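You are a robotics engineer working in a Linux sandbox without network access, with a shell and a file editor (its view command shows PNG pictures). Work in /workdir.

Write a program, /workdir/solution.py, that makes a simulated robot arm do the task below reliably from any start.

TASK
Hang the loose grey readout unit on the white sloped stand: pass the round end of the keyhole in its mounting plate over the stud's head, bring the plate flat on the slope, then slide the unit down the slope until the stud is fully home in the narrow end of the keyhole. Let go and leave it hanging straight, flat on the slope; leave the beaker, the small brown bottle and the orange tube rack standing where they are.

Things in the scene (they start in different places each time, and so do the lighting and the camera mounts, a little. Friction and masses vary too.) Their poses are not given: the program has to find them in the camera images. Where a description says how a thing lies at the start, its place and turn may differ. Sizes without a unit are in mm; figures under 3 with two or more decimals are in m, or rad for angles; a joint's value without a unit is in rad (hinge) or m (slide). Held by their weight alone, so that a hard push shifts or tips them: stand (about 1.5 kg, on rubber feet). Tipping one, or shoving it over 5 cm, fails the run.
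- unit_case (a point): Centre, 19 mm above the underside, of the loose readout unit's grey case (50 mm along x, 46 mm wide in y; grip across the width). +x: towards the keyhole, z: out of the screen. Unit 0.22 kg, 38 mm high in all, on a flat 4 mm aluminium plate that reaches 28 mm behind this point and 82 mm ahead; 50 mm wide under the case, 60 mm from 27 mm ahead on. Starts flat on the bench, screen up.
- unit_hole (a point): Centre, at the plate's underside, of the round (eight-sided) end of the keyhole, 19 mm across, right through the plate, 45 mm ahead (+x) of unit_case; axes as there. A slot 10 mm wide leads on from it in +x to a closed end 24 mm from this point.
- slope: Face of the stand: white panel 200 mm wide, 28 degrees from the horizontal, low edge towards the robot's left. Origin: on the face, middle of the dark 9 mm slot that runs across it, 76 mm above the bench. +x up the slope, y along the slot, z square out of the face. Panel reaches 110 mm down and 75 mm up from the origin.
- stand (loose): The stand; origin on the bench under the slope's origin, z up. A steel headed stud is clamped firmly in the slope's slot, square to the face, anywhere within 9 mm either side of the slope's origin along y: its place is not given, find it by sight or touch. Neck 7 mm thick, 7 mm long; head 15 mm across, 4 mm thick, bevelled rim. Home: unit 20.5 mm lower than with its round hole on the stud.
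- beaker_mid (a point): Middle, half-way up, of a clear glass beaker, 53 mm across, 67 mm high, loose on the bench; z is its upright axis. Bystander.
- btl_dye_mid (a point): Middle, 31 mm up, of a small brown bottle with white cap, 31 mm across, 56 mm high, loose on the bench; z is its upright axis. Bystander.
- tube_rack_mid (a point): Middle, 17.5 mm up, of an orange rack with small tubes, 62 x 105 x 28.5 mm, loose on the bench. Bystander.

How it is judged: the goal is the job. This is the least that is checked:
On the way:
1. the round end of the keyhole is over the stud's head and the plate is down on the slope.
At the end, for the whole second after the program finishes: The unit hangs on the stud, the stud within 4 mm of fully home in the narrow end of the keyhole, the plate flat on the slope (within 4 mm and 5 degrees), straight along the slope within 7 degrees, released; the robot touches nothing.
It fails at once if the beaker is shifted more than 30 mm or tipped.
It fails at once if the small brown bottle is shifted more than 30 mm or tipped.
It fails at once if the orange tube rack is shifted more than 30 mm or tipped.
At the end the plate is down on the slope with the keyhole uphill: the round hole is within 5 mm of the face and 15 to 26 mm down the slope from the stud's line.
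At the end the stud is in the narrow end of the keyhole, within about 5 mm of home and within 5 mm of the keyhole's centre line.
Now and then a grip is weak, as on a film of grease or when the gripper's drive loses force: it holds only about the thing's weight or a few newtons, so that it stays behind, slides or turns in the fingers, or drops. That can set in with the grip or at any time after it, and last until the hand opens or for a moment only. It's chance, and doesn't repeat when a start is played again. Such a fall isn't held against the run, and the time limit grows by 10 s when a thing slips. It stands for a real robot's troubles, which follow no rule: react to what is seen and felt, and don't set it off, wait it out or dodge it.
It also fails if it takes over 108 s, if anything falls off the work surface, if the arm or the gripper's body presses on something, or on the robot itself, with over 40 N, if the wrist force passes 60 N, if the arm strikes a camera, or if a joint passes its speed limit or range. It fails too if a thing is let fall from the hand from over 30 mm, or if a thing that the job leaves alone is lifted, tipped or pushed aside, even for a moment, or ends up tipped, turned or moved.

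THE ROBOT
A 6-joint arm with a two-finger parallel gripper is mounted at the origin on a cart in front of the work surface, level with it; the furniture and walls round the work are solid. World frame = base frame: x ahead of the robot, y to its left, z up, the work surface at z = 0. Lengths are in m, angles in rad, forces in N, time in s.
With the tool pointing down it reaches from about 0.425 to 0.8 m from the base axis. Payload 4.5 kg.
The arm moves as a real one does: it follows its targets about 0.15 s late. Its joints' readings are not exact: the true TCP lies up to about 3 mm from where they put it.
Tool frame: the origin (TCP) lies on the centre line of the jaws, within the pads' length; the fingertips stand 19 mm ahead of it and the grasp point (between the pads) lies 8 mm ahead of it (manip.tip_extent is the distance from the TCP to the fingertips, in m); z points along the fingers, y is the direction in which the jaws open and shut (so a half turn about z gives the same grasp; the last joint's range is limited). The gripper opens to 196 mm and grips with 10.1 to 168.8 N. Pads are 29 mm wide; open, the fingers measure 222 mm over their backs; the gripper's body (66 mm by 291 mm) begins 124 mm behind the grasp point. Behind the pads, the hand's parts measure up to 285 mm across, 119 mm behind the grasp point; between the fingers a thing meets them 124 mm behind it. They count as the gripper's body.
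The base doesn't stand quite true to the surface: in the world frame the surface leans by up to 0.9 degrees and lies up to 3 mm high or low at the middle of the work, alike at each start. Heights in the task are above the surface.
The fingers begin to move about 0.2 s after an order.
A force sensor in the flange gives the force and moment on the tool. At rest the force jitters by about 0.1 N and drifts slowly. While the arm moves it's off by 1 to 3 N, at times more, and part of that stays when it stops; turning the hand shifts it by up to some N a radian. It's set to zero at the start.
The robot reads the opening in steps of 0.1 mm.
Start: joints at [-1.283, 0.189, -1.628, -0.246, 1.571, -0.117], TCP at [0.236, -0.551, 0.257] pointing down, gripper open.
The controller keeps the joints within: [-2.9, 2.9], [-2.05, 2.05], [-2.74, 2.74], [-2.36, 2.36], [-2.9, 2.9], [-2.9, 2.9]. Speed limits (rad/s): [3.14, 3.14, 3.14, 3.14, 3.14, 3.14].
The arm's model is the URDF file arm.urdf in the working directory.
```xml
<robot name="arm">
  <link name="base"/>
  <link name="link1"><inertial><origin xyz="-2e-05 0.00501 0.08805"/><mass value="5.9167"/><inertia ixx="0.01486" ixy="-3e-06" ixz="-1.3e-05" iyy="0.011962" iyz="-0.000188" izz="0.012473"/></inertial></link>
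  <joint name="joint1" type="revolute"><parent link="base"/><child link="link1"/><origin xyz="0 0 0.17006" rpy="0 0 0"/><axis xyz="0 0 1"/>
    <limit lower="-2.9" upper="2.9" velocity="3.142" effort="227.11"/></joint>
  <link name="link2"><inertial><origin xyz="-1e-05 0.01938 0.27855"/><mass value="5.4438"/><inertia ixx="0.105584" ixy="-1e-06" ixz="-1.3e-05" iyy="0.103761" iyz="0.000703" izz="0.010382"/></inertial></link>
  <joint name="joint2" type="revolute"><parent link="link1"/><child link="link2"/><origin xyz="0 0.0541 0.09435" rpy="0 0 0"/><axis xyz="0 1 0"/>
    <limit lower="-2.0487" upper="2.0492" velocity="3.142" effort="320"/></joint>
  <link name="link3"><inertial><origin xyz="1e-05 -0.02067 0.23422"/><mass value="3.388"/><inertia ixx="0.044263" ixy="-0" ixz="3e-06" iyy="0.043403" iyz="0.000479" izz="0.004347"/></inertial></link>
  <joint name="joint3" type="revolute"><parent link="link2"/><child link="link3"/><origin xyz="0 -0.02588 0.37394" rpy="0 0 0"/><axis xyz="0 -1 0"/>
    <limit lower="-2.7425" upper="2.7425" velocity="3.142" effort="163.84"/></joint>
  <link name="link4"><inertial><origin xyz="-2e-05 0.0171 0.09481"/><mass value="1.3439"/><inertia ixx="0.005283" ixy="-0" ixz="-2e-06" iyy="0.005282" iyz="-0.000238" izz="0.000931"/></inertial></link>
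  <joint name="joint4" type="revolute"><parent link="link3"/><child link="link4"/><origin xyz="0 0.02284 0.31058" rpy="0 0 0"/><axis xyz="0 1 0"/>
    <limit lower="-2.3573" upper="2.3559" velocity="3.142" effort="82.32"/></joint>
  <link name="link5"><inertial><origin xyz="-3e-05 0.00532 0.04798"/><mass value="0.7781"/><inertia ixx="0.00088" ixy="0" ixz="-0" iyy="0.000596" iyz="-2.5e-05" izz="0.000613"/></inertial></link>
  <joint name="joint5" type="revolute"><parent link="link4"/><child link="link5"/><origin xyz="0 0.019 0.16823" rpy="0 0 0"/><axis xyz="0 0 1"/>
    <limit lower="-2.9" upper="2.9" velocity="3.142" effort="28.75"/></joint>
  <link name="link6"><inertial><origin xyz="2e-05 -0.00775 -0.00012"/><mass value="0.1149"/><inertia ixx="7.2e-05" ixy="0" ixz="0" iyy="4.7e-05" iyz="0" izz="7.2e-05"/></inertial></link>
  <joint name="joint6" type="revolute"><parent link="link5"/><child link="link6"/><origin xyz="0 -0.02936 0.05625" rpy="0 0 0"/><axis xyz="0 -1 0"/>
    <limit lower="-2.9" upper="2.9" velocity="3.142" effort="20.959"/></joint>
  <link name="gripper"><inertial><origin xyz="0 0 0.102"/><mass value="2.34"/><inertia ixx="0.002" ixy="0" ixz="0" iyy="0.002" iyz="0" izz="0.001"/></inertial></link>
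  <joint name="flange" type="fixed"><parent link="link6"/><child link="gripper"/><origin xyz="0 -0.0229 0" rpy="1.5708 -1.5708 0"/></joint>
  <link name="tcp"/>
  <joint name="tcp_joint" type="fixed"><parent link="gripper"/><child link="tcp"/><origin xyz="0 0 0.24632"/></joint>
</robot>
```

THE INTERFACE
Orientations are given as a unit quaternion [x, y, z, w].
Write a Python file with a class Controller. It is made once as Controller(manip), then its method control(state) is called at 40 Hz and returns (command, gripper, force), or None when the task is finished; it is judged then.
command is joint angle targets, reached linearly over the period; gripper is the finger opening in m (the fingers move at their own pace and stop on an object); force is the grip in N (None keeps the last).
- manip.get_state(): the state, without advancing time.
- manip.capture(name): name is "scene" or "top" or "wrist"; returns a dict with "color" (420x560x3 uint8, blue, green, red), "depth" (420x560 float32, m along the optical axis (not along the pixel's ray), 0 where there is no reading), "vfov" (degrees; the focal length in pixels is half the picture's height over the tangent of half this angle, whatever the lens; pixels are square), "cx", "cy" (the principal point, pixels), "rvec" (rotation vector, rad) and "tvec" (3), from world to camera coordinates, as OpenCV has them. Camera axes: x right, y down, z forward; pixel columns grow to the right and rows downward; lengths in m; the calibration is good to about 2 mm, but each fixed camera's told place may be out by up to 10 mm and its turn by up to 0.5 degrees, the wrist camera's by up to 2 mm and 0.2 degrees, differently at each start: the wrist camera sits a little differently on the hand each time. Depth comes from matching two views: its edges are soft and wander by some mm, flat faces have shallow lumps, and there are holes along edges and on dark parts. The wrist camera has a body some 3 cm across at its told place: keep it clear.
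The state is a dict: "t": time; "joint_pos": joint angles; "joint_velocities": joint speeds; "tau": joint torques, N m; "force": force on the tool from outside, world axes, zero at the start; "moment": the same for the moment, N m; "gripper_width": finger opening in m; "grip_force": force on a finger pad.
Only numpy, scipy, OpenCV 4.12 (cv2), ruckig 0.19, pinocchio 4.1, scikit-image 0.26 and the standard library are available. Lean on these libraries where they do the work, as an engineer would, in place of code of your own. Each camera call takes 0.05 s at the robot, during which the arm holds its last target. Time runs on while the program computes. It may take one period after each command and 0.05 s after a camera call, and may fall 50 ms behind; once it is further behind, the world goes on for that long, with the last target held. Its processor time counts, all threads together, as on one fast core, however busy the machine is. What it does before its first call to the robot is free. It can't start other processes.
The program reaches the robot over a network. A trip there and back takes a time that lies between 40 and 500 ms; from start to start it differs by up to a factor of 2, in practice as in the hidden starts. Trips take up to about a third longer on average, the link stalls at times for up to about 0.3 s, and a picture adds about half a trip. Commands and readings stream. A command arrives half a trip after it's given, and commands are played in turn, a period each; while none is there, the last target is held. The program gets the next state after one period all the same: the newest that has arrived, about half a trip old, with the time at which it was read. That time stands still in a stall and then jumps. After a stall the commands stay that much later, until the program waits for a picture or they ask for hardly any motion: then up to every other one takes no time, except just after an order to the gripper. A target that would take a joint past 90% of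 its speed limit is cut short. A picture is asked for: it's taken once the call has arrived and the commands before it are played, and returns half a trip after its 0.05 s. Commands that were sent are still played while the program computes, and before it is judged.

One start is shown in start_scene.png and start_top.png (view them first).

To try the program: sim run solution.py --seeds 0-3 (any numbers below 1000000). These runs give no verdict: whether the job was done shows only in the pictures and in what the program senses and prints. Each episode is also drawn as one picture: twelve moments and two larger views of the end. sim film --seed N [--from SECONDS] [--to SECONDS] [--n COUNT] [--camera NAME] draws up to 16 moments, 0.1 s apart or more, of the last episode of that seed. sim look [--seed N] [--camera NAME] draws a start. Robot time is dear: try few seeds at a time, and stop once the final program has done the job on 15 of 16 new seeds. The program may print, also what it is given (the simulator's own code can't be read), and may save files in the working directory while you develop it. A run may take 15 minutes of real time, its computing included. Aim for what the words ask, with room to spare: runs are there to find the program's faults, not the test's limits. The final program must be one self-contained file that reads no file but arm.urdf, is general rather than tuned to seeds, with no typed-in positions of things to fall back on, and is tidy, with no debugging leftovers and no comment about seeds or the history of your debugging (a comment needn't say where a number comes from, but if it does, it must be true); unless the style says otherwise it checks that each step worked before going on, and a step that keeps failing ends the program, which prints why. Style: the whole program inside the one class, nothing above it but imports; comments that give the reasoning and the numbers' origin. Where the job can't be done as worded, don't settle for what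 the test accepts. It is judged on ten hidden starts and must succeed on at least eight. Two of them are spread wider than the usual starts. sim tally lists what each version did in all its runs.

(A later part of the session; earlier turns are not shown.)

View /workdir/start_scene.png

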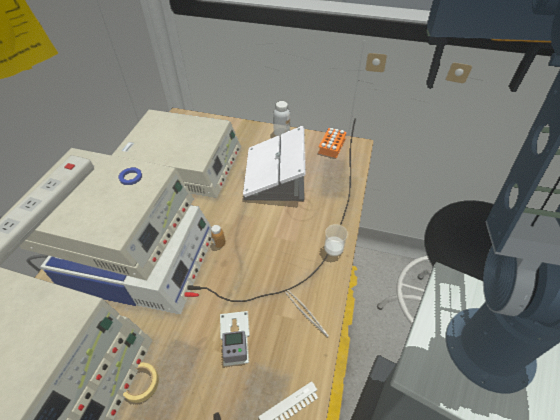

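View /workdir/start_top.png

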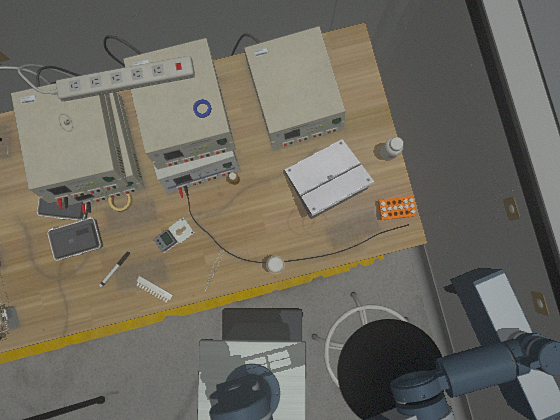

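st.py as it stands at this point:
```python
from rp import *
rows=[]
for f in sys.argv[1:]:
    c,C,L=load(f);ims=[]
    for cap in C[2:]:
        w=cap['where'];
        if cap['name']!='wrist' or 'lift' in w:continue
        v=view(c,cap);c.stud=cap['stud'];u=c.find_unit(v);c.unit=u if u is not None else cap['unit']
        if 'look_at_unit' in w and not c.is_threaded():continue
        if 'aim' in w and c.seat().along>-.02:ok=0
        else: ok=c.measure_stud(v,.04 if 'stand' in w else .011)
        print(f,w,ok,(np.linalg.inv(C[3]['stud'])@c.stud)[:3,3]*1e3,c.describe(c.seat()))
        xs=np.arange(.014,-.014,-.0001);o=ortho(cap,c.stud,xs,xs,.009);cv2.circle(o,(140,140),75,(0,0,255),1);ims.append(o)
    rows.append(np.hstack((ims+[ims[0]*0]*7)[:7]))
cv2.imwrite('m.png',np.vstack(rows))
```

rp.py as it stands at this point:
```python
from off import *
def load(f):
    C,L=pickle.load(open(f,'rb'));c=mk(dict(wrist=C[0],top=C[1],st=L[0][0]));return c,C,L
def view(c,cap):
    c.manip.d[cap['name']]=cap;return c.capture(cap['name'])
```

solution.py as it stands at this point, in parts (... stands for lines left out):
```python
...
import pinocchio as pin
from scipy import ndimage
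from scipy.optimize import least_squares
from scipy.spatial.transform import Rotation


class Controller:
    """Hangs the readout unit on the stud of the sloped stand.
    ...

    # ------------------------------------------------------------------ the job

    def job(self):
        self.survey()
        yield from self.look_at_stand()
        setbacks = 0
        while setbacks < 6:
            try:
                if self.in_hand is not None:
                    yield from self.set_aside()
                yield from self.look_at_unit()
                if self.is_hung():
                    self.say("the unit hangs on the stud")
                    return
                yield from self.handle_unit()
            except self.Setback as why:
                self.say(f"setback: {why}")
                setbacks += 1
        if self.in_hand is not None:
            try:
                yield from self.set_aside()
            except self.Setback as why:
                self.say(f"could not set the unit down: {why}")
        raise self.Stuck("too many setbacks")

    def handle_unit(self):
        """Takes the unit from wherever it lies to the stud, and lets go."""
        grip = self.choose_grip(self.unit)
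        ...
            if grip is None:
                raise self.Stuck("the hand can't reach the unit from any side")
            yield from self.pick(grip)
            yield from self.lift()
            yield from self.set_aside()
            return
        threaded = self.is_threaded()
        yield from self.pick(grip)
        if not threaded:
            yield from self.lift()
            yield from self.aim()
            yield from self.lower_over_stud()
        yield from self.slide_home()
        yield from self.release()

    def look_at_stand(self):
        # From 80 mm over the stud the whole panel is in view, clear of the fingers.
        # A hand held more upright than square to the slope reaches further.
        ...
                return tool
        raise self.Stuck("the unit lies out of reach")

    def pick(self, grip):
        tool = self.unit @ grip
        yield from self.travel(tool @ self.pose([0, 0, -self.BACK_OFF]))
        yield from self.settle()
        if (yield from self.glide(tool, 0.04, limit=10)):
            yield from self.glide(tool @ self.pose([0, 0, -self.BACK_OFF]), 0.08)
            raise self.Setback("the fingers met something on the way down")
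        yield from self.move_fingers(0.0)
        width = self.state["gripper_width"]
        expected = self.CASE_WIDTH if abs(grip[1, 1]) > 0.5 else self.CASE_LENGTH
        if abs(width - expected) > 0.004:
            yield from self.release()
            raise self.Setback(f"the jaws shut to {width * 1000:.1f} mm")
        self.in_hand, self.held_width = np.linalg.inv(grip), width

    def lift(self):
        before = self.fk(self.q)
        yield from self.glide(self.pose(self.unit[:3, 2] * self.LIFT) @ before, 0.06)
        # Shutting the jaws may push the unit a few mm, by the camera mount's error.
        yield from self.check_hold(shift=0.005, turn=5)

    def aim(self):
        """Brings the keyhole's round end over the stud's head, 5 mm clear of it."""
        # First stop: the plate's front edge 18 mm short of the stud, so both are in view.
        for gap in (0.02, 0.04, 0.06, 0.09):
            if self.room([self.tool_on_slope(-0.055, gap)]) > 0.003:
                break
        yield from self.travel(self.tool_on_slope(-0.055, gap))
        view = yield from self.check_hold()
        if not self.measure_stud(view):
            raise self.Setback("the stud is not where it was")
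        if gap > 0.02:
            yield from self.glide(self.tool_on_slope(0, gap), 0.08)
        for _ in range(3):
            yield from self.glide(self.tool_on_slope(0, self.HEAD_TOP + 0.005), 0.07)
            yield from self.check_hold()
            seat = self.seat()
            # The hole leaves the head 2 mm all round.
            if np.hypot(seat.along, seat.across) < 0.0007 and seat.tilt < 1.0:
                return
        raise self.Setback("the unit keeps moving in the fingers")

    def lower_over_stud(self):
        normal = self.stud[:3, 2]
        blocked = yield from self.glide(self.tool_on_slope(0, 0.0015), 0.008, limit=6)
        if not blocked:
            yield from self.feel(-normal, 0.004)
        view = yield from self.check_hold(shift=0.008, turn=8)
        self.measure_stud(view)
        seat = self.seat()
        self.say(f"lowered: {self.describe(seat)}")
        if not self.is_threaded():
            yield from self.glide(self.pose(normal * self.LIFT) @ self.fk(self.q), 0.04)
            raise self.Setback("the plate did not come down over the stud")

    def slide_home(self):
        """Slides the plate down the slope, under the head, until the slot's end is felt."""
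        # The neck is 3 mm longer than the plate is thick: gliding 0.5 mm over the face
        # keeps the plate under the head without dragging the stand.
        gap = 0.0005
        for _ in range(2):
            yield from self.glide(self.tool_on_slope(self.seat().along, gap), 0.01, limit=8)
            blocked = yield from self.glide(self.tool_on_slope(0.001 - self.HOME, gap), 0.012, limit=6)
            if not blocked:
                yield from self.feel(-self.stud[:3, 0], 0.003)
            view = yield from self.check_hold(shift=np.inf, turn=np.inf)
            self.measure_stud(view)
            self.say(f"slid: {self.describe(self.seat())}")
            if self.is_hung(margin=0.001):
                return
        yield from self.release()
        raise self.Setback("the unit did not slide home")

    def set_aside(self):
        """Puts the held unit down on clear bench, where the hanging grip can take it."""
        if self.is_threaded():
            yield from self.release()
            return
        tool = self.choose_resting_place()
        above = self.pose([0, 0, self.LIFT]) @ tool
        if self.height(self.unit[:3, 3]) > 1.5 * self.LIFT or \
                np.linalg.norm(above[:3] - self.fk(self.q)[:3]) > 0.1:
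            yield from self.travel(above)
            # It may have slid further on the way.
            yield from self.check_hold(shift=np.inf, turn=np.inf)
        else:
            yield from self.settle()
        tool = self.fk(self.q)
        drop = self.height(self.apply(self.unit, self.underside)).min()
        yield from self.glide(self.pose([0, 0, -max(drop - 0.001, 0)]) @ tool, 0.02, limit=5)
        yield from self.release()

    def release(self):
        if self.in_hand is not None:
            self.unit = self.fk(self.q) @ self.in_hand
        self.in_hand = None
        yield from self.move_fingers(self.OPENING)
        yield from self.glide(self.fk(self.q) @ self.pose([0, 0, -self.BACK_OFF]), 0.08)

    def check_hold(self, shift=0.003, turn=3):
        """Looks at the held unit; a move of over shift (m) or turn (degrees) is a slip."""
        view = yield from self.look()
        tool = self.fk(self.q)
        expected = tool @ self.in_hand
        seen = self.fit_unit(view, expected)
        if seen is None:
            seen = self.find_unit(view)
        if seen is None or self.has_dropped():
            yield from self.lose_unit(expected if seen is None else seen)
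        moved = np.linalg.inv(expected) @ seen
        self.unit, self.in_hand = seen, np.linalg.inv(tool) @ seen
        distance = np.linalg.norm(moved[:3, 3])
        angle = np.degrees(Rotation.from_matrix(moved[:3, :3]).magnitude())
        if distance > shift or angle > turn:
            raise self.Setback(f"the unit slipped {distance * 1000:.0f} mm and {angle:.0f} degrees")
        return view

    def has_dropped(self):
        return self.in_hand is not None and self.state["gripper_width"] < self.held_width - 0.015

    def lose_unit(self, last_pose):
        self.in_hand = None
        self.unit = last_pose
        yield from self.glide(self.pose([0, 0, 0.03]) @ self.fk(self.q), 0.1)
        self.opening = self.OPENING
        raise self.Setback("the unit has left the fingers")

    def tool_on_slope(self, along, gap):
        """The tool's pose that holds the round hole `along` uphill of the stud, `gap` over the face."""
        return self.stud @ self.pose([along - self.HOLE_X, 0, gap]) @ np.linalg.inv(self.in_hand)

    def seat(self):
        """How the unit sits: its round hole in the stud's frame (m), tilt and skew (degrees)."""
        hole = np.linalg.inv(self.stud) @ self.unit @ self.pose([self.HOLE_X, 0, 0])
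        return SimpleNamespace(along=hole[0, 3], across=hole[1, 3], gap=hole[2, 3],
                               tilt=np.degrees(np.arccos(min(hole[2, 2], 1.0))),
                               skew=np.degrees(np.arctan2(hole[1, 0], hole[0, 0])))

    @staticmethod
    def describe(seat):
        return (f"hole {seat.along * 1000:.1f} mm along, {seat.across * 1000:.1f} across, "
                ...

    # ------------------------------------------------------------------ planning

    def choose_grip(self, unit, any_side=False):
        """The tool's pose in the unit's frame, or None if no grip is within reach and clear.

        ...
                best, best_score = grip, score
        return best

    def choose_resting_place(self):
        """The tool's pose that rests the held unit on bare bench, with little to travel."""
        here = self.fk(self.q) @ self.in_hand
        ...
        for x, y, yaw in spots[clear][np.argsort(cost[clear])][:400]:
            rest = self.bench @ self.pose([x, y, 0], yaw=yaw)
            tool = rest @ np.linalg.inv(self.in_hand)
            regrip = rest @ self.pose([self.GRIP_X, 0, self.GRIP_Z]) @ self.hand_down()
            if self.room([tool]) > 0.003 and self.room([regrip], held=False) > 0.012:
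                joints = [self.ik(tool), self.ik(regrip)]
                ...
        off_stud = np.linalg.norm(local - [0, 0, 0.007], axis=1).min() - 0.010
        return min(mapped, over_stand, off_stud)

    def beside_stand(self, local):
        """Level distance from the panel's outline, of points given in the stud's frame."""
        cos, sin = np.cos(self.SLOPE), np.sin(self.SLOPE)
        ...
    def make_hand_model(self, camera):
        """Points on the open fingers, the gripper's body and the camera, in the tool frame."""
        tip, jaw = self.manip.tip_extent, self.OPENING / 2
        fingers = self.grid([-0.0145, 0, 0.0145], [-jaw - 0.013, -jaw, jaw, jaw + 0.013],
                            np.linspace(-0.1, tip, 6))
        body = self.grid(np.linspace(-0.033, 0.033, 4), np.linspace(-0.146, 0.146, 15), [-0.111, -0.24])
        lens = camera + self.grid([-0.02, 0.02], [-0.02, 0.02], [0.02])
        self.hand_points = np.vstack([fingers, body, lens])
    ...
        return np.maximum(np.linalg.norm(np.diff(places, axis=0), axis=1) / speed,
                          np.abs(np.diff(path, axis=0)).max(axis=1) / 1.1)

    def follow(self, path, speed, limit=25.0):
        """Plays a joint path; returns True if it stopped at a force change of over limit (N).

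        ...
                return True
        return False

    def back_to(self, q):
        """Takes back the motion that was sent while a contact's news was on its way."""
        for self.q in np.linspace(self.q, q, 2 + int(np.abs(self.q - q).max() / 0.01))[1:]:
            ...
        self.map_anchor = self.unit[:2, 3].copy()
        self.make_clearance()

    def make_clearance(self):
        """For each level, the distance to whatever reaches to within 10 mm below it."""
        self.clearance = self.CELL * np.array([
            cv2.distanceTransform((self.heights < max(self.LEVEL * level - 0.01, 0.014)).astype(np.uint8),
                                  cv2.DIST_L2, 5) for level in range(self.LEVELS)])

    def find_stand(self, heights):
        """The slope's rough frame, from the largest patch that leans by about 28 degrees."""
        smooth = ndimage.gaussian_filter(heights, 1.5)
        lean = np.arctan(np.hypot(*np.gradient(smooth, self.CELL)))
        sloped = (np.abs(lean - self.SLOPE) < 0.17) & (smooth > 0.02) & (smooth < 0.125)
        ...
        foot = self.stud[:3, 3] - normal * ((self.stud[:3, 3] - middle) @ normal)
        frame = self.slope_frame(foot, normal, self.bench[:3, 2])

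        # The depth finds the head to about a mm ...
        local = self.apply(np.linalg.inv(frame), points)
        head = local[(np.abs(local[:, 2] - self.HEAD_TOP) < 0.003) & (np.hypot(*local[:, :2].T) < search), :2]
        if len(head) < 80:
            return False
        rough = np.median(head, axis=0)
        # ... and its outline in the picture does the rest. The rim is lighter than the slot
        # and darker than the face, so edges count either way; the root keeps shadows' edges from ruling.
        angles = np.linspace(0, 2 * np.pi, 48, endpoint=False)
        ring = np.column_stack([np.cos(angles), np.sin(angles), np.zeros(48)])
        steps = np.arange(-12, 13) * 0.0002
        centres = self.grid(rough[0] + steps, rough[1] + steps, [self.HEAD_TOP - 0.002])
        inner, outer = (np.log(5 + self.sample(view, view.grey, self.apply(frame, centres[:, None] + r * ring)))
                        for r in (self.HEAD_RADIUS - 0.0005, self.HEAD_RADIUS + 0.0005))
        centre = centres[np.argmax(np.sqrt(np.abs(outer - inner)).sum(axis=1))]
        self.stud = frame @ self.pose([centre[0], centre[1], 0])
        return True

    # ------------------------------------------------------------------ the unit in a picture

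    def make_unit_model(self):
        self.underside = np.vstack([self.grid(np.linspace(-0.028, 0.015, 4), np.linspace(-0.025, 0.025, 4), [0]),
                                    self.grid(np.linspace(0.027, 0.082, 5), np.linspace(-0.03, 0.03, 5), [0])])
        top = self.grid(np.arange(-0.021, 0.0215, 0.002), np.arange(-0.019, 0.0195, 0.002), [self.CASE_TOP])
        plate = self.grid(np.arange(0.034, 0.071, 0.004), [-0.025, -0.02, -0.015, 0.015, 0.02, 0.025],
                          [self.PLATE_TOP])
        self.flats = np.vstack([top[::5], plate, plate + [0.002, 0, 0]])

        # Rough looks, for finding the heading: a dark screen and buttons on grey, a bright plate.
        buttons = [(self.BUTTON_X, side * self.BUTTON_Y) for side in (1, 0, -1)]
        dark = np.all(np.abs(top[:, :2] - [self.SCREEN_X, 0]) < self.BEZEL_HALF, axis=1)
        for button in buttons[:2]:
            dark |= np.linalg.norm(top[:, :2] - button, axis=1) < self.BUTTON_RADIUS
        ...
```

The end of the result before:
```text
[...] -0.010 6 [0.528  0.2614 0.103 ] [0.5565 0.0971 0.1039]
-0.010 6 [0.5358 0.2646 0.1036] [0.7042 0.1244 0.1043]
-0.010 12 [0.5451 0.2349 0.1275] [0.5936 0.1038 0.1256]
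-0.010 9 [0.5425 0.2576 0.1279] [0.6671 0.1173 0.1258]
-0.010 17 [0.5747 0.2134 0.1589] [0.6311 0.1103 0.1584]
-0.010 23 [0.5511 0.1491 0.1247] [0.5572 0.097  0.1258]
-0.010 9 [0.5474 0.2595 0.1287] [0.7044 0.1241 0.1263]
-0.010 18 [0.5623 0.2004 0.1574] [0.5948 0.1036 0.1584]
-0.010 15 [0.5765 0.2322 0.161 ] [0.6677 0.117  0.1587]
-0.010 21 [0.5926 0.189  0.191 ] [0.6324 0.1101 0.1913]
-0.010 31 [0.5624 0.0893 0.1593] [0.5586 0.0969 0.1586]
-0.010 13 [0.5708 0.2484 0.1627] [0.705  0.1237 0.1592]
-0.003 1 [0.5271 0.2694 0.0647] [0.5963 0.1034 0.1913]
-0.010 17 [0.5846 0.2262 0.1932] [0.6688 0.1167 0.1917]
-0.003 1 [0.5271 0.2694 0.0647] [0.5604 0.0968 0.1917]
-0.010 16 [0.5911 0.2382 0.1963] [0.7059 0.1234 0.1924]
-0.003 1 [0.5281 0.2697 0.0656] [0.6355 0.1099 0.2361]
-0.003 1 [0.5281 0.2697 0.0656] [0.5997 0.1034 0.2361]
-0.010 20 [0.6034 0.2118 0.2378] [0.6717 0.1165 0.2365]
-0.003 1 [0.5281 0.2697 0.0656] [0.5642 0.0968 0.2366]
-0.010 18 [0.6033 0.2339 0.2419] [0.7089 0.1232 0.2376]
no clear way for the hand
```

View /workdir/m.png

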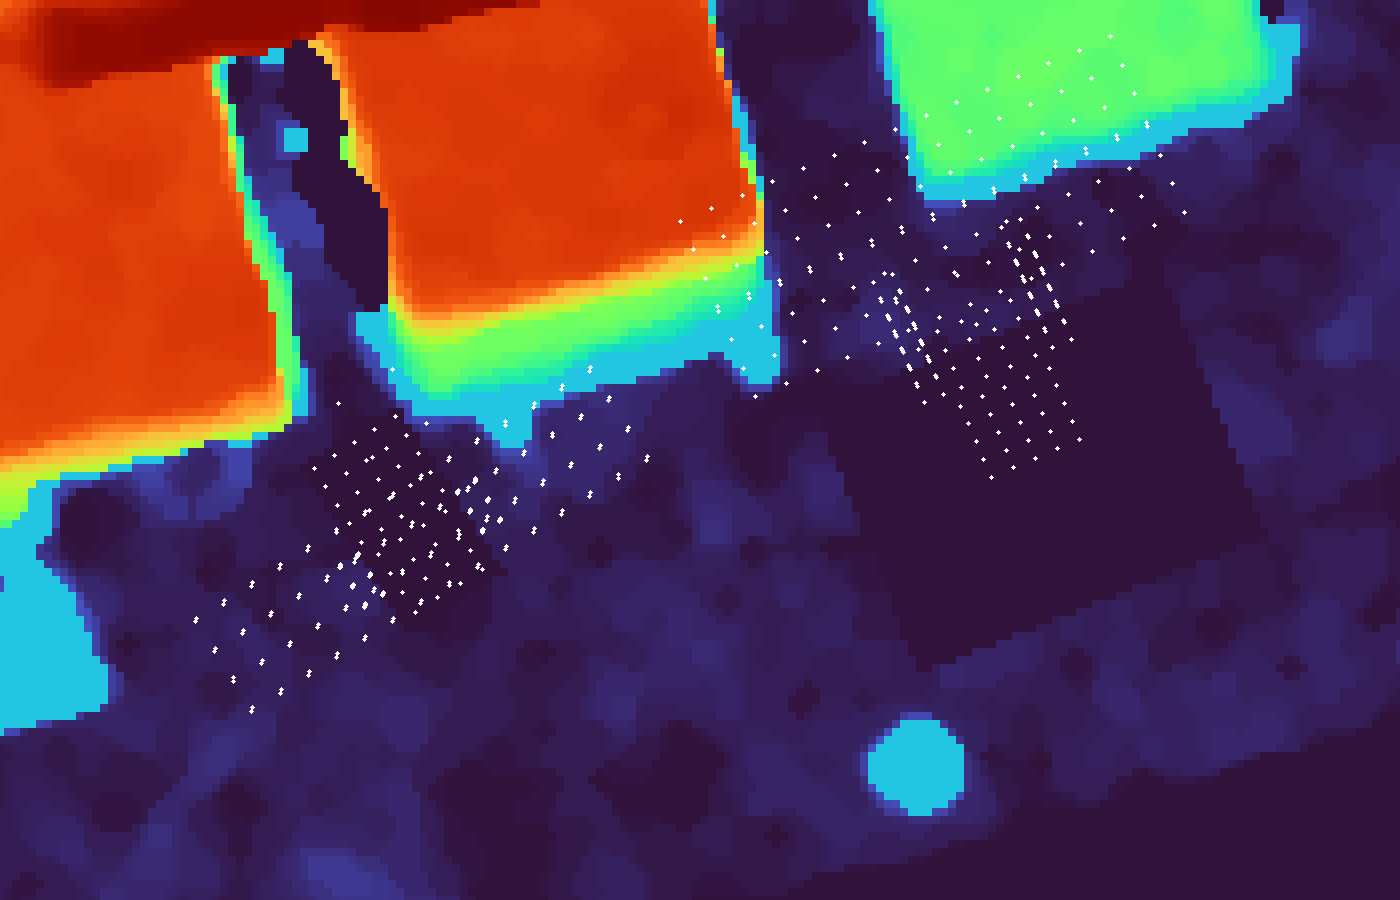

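```bash
cd /workdir; python3 - <<'E'
s=open('solution.py').read()
def between(a,b,new):
    global s
    i=s.index(a);j=s.index(b,i);s=s[:i]+new+s[j:]
def rep(a,b):
    global s
    assert s.count(a)==1,a
    s=s.replace(a,b)
rep("from scipy.spatial.transform import Rotation\n","from scipy.spatial.transform import Rotation\nfrom skimage.graph import MCP_Geometric\n")
between("    def job(self):","    def handle_unit",'''    def job(self):
        self.survey()
        yield from self.look_at_stand()
        # Each round ends with a look at the loose unit, so the last one is the final check.
        for rounds_left in range(7, -1, -1):
            try:
                if self.in_hand is not None:
                    yield from self.set_aside()
                yield from self.look_at_unit()
                if self.is_hung():
                    self.say("the unit hangs on the stud")
                    return
                if rounds_left:
                    yield from self.handle_unit()
            except self.Setback as why:
                self.say(f"setback: {why}")
        raise self.Stuck("too many setbacks")

''')
between("    def pick(self, grip):","    def tool_on_slope",'''    def pick(self, grip):
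        tool = self.unit @ grip
        yield from self.travel(tool @ self.pose([0, 0, -self.BACK_OFF]))
        yield from self.settle()
        if (yield from self.glide(tool, 0.04, stop_at=10)):
            yield from self.glide(tool @ self.pose([0, 0, -self.BACK_OFF]), 0.08)
            raise self.Setback("the fingers met something on the way down")
        yield from self.move_fingers(0.0)
        width = self.state["gripper_width"]
        expected = self.CASE_WIDTH if abs(grip[1, 1]) > 0.5 else self.CASE_LENGTH
        if abs(width - expected) > 0.004:
            yield from self.release()
            raise self.Setback(f"the jaws shut to {width * 1000:.1f} mm")
        self.in_hand, self.held_width = np.linalg.inv(grip), width

    def lift(self):
        """Lifts the unit a little; if it doesn't come along firmly, puts it straight back."""
        start, gripped = self.fk(self.q), self.in_hand
        yield from self.glide(self.pose(self.unit[:3, 2] * self.LIFT) @ start, 0.06)
        view = yield from self.look_in_hand()
        moved = np.linalg.inv(gripped) @ self.in_hand
        shift = np.linalg.norm(moved[:3, 3]) * 1000
        turn = np.degrees(Rotation.from_matrix(moved[:3, :3]).magnitude())
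        force = self.state["grip_force"]
        # Shutting the jaws may push the unit a few mm, by the camera mount's error.
        if view is None or shift > 5 or turn > 4 or force < 0.4 * self.GRIP_FORCE:
            yield from self.lower_by(self.unit[:3, 2] if view else -start[:3, 2],
                                     self.LIFT + min(moved[2, 3], 0))
            yield from self.release()
            raise self.Setback(f"poor grip ({force:.0f} N, slipped {shift:.0f} mm and {turn:.0f} degrees)")

    def aim(self):
        """Brings the keyhole's round end over the stud's head, 5 mm clear of it."""
        # First stop: the plate's edge 18 mm to one side of the stud, so that both are in view.
        sides = [self.tool_on_slope(0, self.LIFT, across) for across in (-0.048, 0.048)]
        yield from self.travel(max(sides, key=lambda tool: (self.ik(tool) is not None, self.room([tool]))))
        view = yield from self.check_hold()
        if not self.measure_stud(view, search=0.016):
            raise self.Setback("the stud is not where it was")
        for _ in range(3):
            # If the unit has sagged in the fingers, raise it before passing over the head.
            seat = self.seat()
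            if seat.gap < self.HEAD_TOP + 0.004 or seat.tilt > 2:
                yield from self.glide(self.tool_on_slope(seat.along, self.LIFT, seat.across), 0.07)
            yield from self.glide(self.tool_on_slope(0, self.HEAD_TOP + 0.005), 0.07)
            yield from self.check_hold()
            seat = self.seat()
            # The hole leaves the head 2 mm all round.
            if np.hypot(seat.along, seat.across) < 0.0008 and seat.gap > self.HEAD_TOP and seat.tilt < 1.2:
                return
        raise self.Setback("the unit keeps moving in the fingers")

    def lower_over_stud(self):
        normal = self.stud[:3, 2]
        if not (yield from self.glide(self.tool_on_slope(0, 0.0012), 0.008, stop_at=5)):
            yield from self.feel(-normal, 0.0035)
        view = yield from self.check_hold()
        self.measure_stud(view)
        self.say(f"lowered: {self.describe(self.seat())}")
        if not self.is_threaded():
            yield from self.glide(self.pose(normal * self.LIFT) @ self.fk(self.q), 0.04)
        return self.is_threaded()

    def slide_home(self):
        """Slides the plate down the slope, under the head, until the slot's end is felt."""
        # The neck is 3 mm longer than the plate is thick. Skimming the face by 0.6 mm keeps
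        # the plate well under the head, and doesn't drag the stand along.
        gap = 0.0006
        for _ in range(2):
            yield from self.glide(self.tool_on_slope(self.seat().along, gap), 0.01, stop_at=8)
            if not (yield from self.glide(self.tool_on_slope(0.0007 - self.HOME, gap), 0.012, stop_at=6)):
                yield from self.feel(-self.stud[:3, 0], 0.003)
            view = yield from self.check_hold()
            self.measure_stud(view)
            self.say(f"slid: {self.describe(self.seat())}")
            if self.is_hung(margin=0.0012):
                return
        raise self.Setback("the unit did not slide home")

    def set_aside(self):
        """Puts the held unit down on clear bench, where the hanging grip can take it.

        A unit that is on the stud already is safest there.
        """
        if not self.is_threaded():
            yield from self.travel(self.pose([0, 0, self.LIFT]) @ self.choose_resting_place())
            yield from self.look_in_hand()      # it may have slid on the way
            yield from self.lower_by(self.bench[:3, 2], self.height(self.apply(self.unit, self.underside)).min())
        yield from self.release()

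    def lower_by(self, up, distance):
        yield from self.glide(self.pose(-up * max(distance - 0.0005, 0)) @ self.fk(self.q), 0.02, stop_at=5)

    def release(self):
        if self.in_hand is not None:
            self.unit = self.fk(self.q) @ self.in_hand
        self.in_hand = None
        yield from self.move_fingers(self.OPENING)
        if self.state["gripper_width"] < self.OPENING - 0.01:
            raise self.Stuck("the fingers don't open")
        yield from self.glide(self.fk(self.q) @ self.pose([0, 0, -self.BACK_OFF]), 0.08)

    def look_in_hand(self):
        """Measures the held unit anew; returns the picture, or None if it can't be made out."""
        view = yield from self.look()
        tool = self.fk(self.q)
        self.unit = tool @ self.in_hand
        seen = self.fit_unit(view, self.unit)
        if seen is None:
            seen = self.find_unit(view)
        if seen is not None:
            self.unit, self.in_hand = seen, np.linalg.inv(tool) @ seen
        if self.has_dropped() or np.linalg.norm(self.in_hand[:3, 3]) > 0.07:
            yield from self.lose_unit(self.unit)
        return None if seen is None else view

    def check_hold(self):
        """At the stand, a unit that has slid is used as it now sits, if that can still work."""
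        view = yield from self.look_in_hand()
        if view is None:
            raise self.Setback("the unit can't be made out in the hand")
        grip = np.linalg.inv(self.in_hand)
        tips = self.apply(grip, np.array([0, 0, self.manip.tip_extent]))
        bite = self.CASE_TOP - tips[2]
        if bite < 0.008 or abs(tips[0]) > 0.025 or self.room_at_stand(grip) < -0.003:
            raise self.Setback("the unit has slid too far in the fingers")
        return view

    def has_dropped(self):
        return self.in_hand is not None and self.state["gripper_width"] < self.held_width - 0.015

    def lose_unit(self, last_pose):
        """The jaws are empty: rise, so that they open clear of whatever is below."""
        self.in_hand, self.unit = None, last_pose
        yield from self.glide(self.pose([0, 0, 0.03]) @ self.fk(self.q), 0.1)
        self.opening = self.OPENING
        raise self.Setback("the unit has left the fingers")

''')
rep('''            yield from self.lift()
            yield from self.aim()
            yield from self.lower_over_stud()
''','''            yield from self.lift()
            for _ in range(2):
                yield from self.aim()
                if (yield from self.lower_over_stud()):
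                    break
            else:
                raise self.Setback("the plate does not come down over the stud")
''')
between("    def tool_on_slope","    def seat",'''    def tool_on_slope(self, along, gap, across=0.0):
        """The tool's pose that holds the unit flat, its round hole at a place in the stud's frame."""
        return self.stud @ self.pose([along - self.HOLE_X, across, gap]) @ np.linalg.inv(self.in_hand)

''')
between("    def choose_grip","    def choose_resting_place",'''    def choose_grip(self, unit, any_side=False, needed=0.0):
        """The tool's pose in the unit's frame, or None if no grip is within reach and clear.

        The hanging grip is across the width with the camera on the keyhole's side.
        Leaning the hand about the jaws' axis keeps the pads flat and swings its body aside.
        """
        best, best_score = None, -np.inf
        for quarter, lean in itertools.product(range(4) if any_side else [0], (0, 12, -12, 24, -24)):
            lean = np.radians(lean)
            # A leaning pad's corner hangs lower, so the hand grips higher.
            place = [self.GRIP_X * (quarter % 2 == 0), 0, self.GRIP_Z + 0.01 * abs(np.sin(lean))]
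            grip = self.pose(place, yaw=quarter * np.pi / 2, pitch=lean) @ self.hand_down()
            tools = [unit @ grip @ self.pose([0, 0, -back]) for back in (0, self.BACK_OFF)]
            room = self.room(tools, held=False)
            if room <= needed or any(self.ik(tool) is None for tool in tools):
                continue
            if not any_side:
                room = min(room, self.room_at_stand(grip))
            score = min(room, 0.015) - 0.02 * abs(lean) - 0.001 * (quarter % 2)
            if room > 0 and score > best_score:
                best, best_score = grip, score
        return best

    def room_at_stand(self, grip):
        """The hand's room while it hangs the unit with a grip; none if that is out of reach."""
        over, home = (self.stud @ self.pose([along - self.HOLE_X, 0, gap]) @ grip
                      for along, gap in ((0, self.LIFT), (-self.HOME, 0)))
        tools = [over, home, home @ self.pose([0, 0, -self.BACK_OFF])]
        return -np.inf if any(self.ik(tool) is None for tool in tools) else self.room(tools, held=False)

''')
between("            regrip = rest @","    def beside_stand",'''            q = self.ik(tool)
            if q is None or abs(q[5]) > 2.7 or self.room([tool]) < 0.003:
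                continue
            grip = self.choose_grip(rest, needed=0.015)
            if grip is not None and abs(self.ik(rest @ grip)[5]) < 2.7:
                return tool
        raise self.Stuck("no free place to set the unit down")

    def travel(self, goal):
        """Moves to a pose by the cheapest way round the obstacles.

        The search grid has three axes: progress along the plain joint move, a pull
        towards the base, and a rise. A carried unit is kept low and off the bystanders,
        so that a slip does little harm.
        """
        q_goal = self.ik(goal)
        if q_goal is None:
            raise self.Stuck("a pose is out of reach")
        step, no_pull = 0.02, 3
        sweep = np.linalg.norm(goal[:3, 3] - self.fk(self.q)[:3, 3]) + 0.12 * abs(q_goal[5] - self.q[5])
        count = 3 + int(sweep / step)

        def tool_at(progress, pull, rise):
            tool = self.fk(self.q + (q_goal - self.q) * progress / (count - 1))
            tool[:3, 3] += offset(tool, pull, rise)
            return tool

        def offset(tool, pull, rise):
            inwards = np.r_[-tool[:2, 3] / np.linalg.norm(tool[:2, 3]), 0]
            return step * (np.multiply.outer(pull - no_pull, inwards) + np.multiply.outer(rise, [0, 0, 1]))

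        pulls, rises = np.indices((12, 13))
        cost = np.empty((count, 12, 13))
        body = self.body_points()
        for progress in range(count):
            tool = tool_at(progress, no_pull, 0)
            points = offset(tool, pulls, rises)[:, :, None] + self.apply(tool, body)
            above = self.height(points)
            room = np.minimum(self.room_of(points), above).min(axis=2)
            cost[progress] = 1 + (np.maximum(0.02 - room, 0) / 0.004) ** 2
            if self.in_hand is not None:
                load = slice(len(self.hand_points), None)
                over_things = self.clearance[0][self.cells(points[:, :, load, :2])].min(axis=2) < 0.02
                cost[progress] += 10 * above[:, :, load].min(axis=2) + 2 * over_things

        # The map's margin may be eaten into only as far as the ends of the move do so already.
        needed = min(self.room([self.fk(self.q)]), self.room([goal]), 0.004) - 0.004
        for _ in range(12):
            search = MCP_Geometric(cost)
            search.find_costs([(0, no_pull, 0)], [(count - 1, no_pull, 0)])
            route = self.round_corners(np.array(search.traceback((count - 1, no_pull, 0)), float))
            path = [self.q]
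            for node in route[1:]:
                tool = tool_at(*node)
                q = self.ik(tool, path[-1])
                if q is None or abs(q[5] - path[-1][5]) > 1 or self.room([tool]) < needed:
                    cost[tuple(slice(max(i - 1, 0), i + 2) for i in np.round(node).astype(int))] *= 4
                    break
                path.append(q)
            else:
                yield from self.follow(np.array(path), 0.3 if self.in_hand is None else 0.2)
                return
        raise self.Stuck("no clear way for the hand")

    @staticmethod
    def round_corners(corners):
        length = np.r_[0, np.cumsum(np.linalg.norm(np.diff(corners, axis=0), axis=1))]
        even = np.linspace(0, length[-1], 2 + int(3 * length[-1]))
        route = np.column_stack([np.interp(even, length, axis) for axis in corners.T])
        # Mirroring through the ends keeps them in place under the smoothing.
        padded = np.pad(route, ((16, 16), (0, 0)), "reflect", reflect_type="odd")
        return ndimage.gaussian_filter1d(padded, 4.0, axis=0)[16:-16]

    def body_points(self, held=True):
        if held and self.in_hand is not None:
            return np.vstack([self.hand_points, self.apply(self.in_hand, self.underside)])
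        return self.hand_points

    def room(self, tools, held=True):
        """The least room round the hand, and what it holds, at any of some poses."""
        return min(self.room_of(self.apply(tool, self.body_points(held))).min() for tool in tools)

    def room_of(self, points):
        """Each point's distance from the obstacles, beyond the safety margin."""
        level = np.clip(self.height(points) / self.LEVEL, 0, self.LEVELS - 1).astype(int)
        # 10 mm allows for the top camera's soft edges and what is left of its offset.
        mapped = self.clearance[(level,) + self.cells(points[..., :2])] - 0.010
        # The stand is known to a mm: from 3 mm on, each mm of room counts as two of the map's.
        local = self.apply(np.linalg.inv(self.stud), points)
        off_stand = np.minimum(np.maximum(self.beside_stand(local), local[..., 2]),
                               np.linalg.norm(local - [0, 0, 0.005], axis=-1) - 0.008)
        return np.minimum(mapped, 2 * (off_stand - 0.003))

''')
rep("np.linspace(-0.146, 0.146, 15), [-0.111, -0.24])","np.linspace(-0.146, 0.146, 13),\n                         [-0.111, -0.15, -0.19, -0.24])")
rep("np.linspace(-0.033, 0.033, 4)","[-0.033, 0, 0.033]")
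rep("self.grid([-0.0145, 0, 0.0145], [-jaw - 0.013, -jaw, jaw, jaw + 0.013],\n                            np.linspace(-0.1, tip, 6))","self.grid([-0.0145, 0.0145], [-jaw - 0.013, -jaw, jaw, jaw + 0.013],\n                            np.linspace(-0.08, tip, 5))")
between("    def follow(","    def back_to",'''    def follow(self, path, speed, stop_at=np.inf):
        """Plays a joint path; returns True if it stopped at a push of stop_at (N) against it.

        A half cosine peaks at 1.57 times the mean speed: about half the joints' limit.
        """
        times = np.r_[0, np.cumsum(self.step_times(path, speed) + 1e-6)]
        duration = times[-1] + 0.3
        backwards = self.fk(path[0])[:3, 3] - self.fk(path[-1])[:3, 3]
        backwards /= np.linalg.norm(backwards) + 1e-9
        rest_force = drifting_force = np.mean(self.forces, axis=0)
        clock, rate, lost_at = 0.0, 1.0, None
        while clock < duration and rate > 0:
            clock = min(clock + rate * self.DT, duration)
            reached = times[-1] * (1 - np.cos(np.pi * clock / duration)) / 2
            self.q = np.array([np.interp(reached, times, joint) for joint in path.T])
            yield
            force, joints = np.mean(self.forces, axis=0), np.array(self.state["joint_pos"])
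            if (force - rest_force) @ backwards > stop_at:
                yield from self.back_to(joints)
                return True
            # Turning the hand shifts the reading by many N, so a knock is a quick change.
            drifting_force = drifting_force + 0.03 * (force - drifting_force)
            if np.linalg.norm(force - drifting_force) > 22:
                yield from self.back_to(joints)
                raise self.Setback("the hand ran into something")
            if lost_at is None and self.has_dropped():
                lost_at = self.fk(joints) @ self.in_hand
            if lost_at is not None:
                rate -= 0.1     # brake over a quarter of a second
        if lost_at is not None:
            yield from self.lose_unit(lost_at)
        return False

    def glide(self, goal, speed, stop_at=np.inf):
        """A straight move of the tool; see follow."""
        start = pin.SE3(self.fk(self.q))
        path = [self.q]
        for share in np.linspace(0, 1, 9)[1:]:
            path.append(self.ik(pin.SE3.Interpolate(start, pin.SE3(goal), share).homogeneous, path[-1]))
            if path[-1] is None:
                raise self.Setback("a straight move would leave the joints' range")
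        return (yield from self.follow(np.array(path), speed, stop_at))

    def feel(self, direction, distance):
        """Creeps on until something pushes back, and rests where it first touched.

        Readings and commands take about 0.7 s round: at 1.2 mm/s, under 1 mm of overshoot.
        """
        yield from self.settle()
        start, rest_force, untouched = self.fk(self.q), np.mean(self.forces, axis=0), self.q
        for reach in np.arange(0, distance, 0.0012 * self.DT):
            q = self.ik(self.pose(direction * reach) @ start, self.q)
            if q is None:
                return
            self.q = q
            yield
            push = (rest_force - np.mean(self.forces, axis=0)) @ direction
            if push < 0.8:
                untouched = np.array(self.state["joint_pos"])
            elif push > 2.5:
                yield from self.back_to(untouched)
                return

''')
between("    def make_clearance","    def find_stand",'''    def make_clearance(self):
        """For each level, the distance to whatever reaches within 10 mm below it; negative inside."""
        self.clearance = np.empty((self.LEVELS,) + self.MAP_SHAPE, np.float32)
        for level in range(self.LEVELS):
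            free = (self.heights < max(self.LEVEL * level - 0.01, 0.014)).astype(np.uint8)
            outside, inside = (cv2.distanceTransform(mask, cv2.DIST_L2, 5) for mask in (free, 1 - free))
            self.clearance[level] = self.CELL * (outside - np.maximum(inside - 1, 0))

''')
between("        # The depth finds the head","        self.stud = frame @ self.pose([centre",'''        # The depth finds the head to about a mm ...
        local = self.apply(np.linalg.inv(frame), points)
        raised = local[np.abs(local[:, 2] - self.HEAD_TOP) < 0.003, :2]
        rough = np.zeros(2)
        for reach in (search, 0.010, 0.009):
            head = raised[np.linalg.norm(raised - rough, axis=1) < reach]
            if len(head) < 80:
                return False
            rough = np.median(head, axis=0)

        # ... and the picture does the rest, with pairs of points astride the head's edges.
        steps = np.arange(-12, 13) * 0.0002
        centres = self.grid(rough[0] + steps, rough[1] + steps, [self.HEAD_TOP])

        def contrast(first, second):
            shades = [np.log(5 + self.sample(view, view.grey, self.apply(frame, centres[:, None] + side)))
                      for side in (first, second)]
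            return shades[1] - shades[0]

        # The rim (widest 2 mm down) is lighter than the slot and darker than the face, so its
        # edge counts either way; the root keeps the strong edges of shadows from ruling.
        angles = np.linspace(0, 2 * np.pi, 48, endpoint=False)
        ring = np.column_stack([np.cos(angles), np.sin(angles), np.zeros(48)])
        rim = contrast(*(ring * (self.HEAD_RADIUS + side) - [0, 0, 0.002] for side in (-0.0005, 0.0005)))
        # The dark screwdriver groove, 7.5 mm long in the pictures, runs up the slope.
        line = self.grid(np.linspace(-0.003, 0.003, 5), [0], [0])
        sides = contrast(np.vstack([line, line]), np.vstack([line + [0, 0.0013, 0], line - [0, 0.0013, 0]]))
        ends = contrast(line[[0, -1]] * 1.05, line[[0, -1]] * 1.45)
        score = np.sqrt(np.abs(rim)).mean(axis=1) + sides.mean(axis=1) + ends.mean(axis=1)
        centre = centres[np.argmax(score)]
''')
open('solution.py','w').write(s)
E
python3 st.py d/r17552585.pkl d/r17552476.pkl d/r17580955.pkl | cut -d' ' -f2-
cat > pl.py <<'E'
from rp import *
for f in sys.argv[1:]:
  c,C,L=load(f)
  c.stud=C[3]['stud'];c.measure_loose_unit(view(c,C[3]));g=c.choose_grip(c.unit);print(g[:3,2],c.room_at_stand(g))
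  c.q=c.ik(c.pose([0,0,.022])@c.unit@g);c.in_hand=np.linalg.inv(g)
  def follow(p,sp):
    print('T',c.step_times(p,sp).sum(),time.time()-t)
    for q in p[::12]:print(c.fk(q)[:3,3],'%.3f'%c.room([c.fk(q)]))
    yield
  c.follow=follow
  sides=[c.tool_on_slope(0,.022,a) for a in (-.048,.048)];print([c.room([x]) for x in sides],[x[:3,3] for x in sides])
  t=time.time();next(c.travel(max(sides,key=lambda x:c.room([x]))))
E
python3 pl.py d/r17522030.pkl d/r17580955.pkl
```

View /workdir/m.png

```text
look_at_stand/look/capture True [-0.4  0.   0. ] hole -116.1 mm along, -435.1 across, -22.8 up; tilt 27.7, skew 144.9 degrees
handle_unit/aim/check_hold/look/capture True [-0.5371 -0.079  -0.3705] hole -54.5 mm along, -0.1 across, 20.3 up; tilt 0.3, skew 0.1 degrees
handle_unit/aim/check_hold/look/capture 0 [-0.5377 -0.2788 -0.3703] hole 0.0 mm along, -0.0 across, 16.1 up; tilt 0.1, skew 0.0 degrees
handle_unit/lower_over_stud/check_hold/look/capture True [-0.0675  0.1771 -0.0804] hole -0.9 mm along, -0.3 across, 0.1 up; tilt 0.3, skew -0.1 degrees
handle_unit/slide_home/check_hold/look/capture True [-0.0647  0.0278 -0.1733] hole -21.1 mm along, 0.0 across, 1.3 up; tilt 0.5, skew -0.1 degrees
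look_at_unit/look/capture True [-0.2013  0.2015 -0.084 ] hole -20.9 mm along, -0.7 across, 0.1 up; tilt 0.5, skew -0.1 degrees
look_at_stand/look/capture True [-0.2  0.   0. ] hole -247.5 mm along, -390.4 across, 45.2 up; tilt 27.8, skew 111.4 degrees
handle_unit/aim/check_hold/look/capture True [ 0.0151 -0.5412 -0.3033] hole -55.0 mm along, 0.5 across, 20.4 up; tilt 0.2, skew 0.0 degrees
handle_unit/aim/check_hold/look/capture 0 [ 0.0161 -0.1412 -0.3073] hole -0.0 mm along, -0.1 across, 16.0 up; tilt 0.1, skew 0.0 degrees
handle_unit/lower_over_stud/check_hold/look/capture True [-0.0229  0.063   0.0146] hole -0.2 mm along, 0.3 across, 0.2 up; tilt 0.2, skew -0.2 degrees
handle_unit/slide_home/check_hold/look/capture True [ 0.0783 -0.0079 -0.0892] hole -21.2 mm along, -0.2 across, 0.7 up; tilt 0.5, skew 0.1 degrees
look_at_unit/look/capture True [-0.0468  0.1052 -0.1723] hole -21.0 mm along, -0.4 across, 0.2 up; tilt 0.0, skew -0.0 degrees
look_at_stand/look/capture True [-0.4  0.2  0. ] hole -157.5 mm along, -443.5 across, 0.4 up; tilt 27.3, skew -106.4 degrees
handle_unit/aim/check_hold/look/capture True [-0.4788 -0.4192 -0.4676] hole -54.4 mm along, 0.4 across, 20.5 up; tilt 0.1, skew 0.1 degrees
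handle_unit/aim/check_hold/look/capture 0 [-0.6811 -0.4194 -0.4614] hole -0.1 mm along, 0.0 across, 16.0 up; tilt 0.3, skew -0.2 degrees
handle_unit/lower_over_stud/check_hold/look/capture True [-0.4243  0.0469 -0.2453] hole -0.5 mm along, -0.1 across, 0.3 up; tilt 0.2, skew 0.0 degrees
handle_unit/slide_home/check_hold/look/capture True [-0.4669 -0.0631 -0.2513] hole -5.6 mm along, 1.1 across, 0.3 up; tilt 0.2, skew -0.0 degrees
handle_unit/slide_home/check_hold/look/capture True [-0.5238 -0.2318 -0.3358] hole -21.1 mm along, 0.7 across, 0.6 up; tilt 0.3, skew 0.1 degrees
look_at_unit/look/capture True [-0.7269 -0.2973 -0.2264] hole -20.7 mm along, 0.8 across, -0.1 up; tilt 0.1, skew -0.0 degrees
[ 0.  0. -1.] 0.01599999999999991
[np.float64(0.02824191477242869), np.float64(0.028241914772428767)] [array([ 0.5906, -0.059 ,  0.1033]), array([ 0.6285, -0.1472,  0.103 ])]
T 3.1628295790855687 0.6211423873901367
[0.5246 0.2687 0.0524] 0.000
[0.4793 0.2323 0.0719] 0.026
[0.4728 0.195  0.0718] 0.030
[0.4703 0.1601 0.0725] 0.037
[0.4817 0.1279 0.0746] 0.063
[0.4963 0.0962 0.0843] 0.028
[0.5064 0.0677 0.1192] 0.019
[0.5152 0.033  0.1271] 0.019
[0.5355 0.0008 0.1292] 0.019
[ 0.5842 -0.0248  0.1034] 0.030
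[ 0.6356 -0.0561  0.0912] 0.023
[ 0.6574 -0.0964  0.0909] 0.035
[ 0.6388 -0.136   0.0999] 0.030
[ 0.  0. -1.] 0.01600000000000002
[np.float64(0.028241914772428794), np.float64(0.028241914772428836)] [array([ 0.5394, -0.1228,  0.1074]), array([ 0.5922, -0.203 ,  0.1075])]
T 3.5524858370039816 0.46204304695129395
[0.4022 0.2245 0.0569] 0.092
[0.4317 0.1998 0.0587] 0.077
[0.4411 0.171  0.0761] 0.082
[0.4664 0.1429 0.079 ] 0.065
[0.4908 0.1124 0.0813] 0.061
[0.5095 0.0801 0.0819] 0.030
[0.4998 0.0501 0.0684] 0.035
[0.5026 0.018  0.0721] 0.025
[ 0.5148 -0.0136  0.0928] 0.025
[ 0.5289 -0.0478  0.0979] 0.015
[ 0.5739 -0.0803  0.0868] 0.041
[ 0.5938 -0.1201  0.0924] 0.029
[ 0.5948 -0.1615  0.0997] 0.020
[ 0.5922 -0.203   0.1075] 0.028
```

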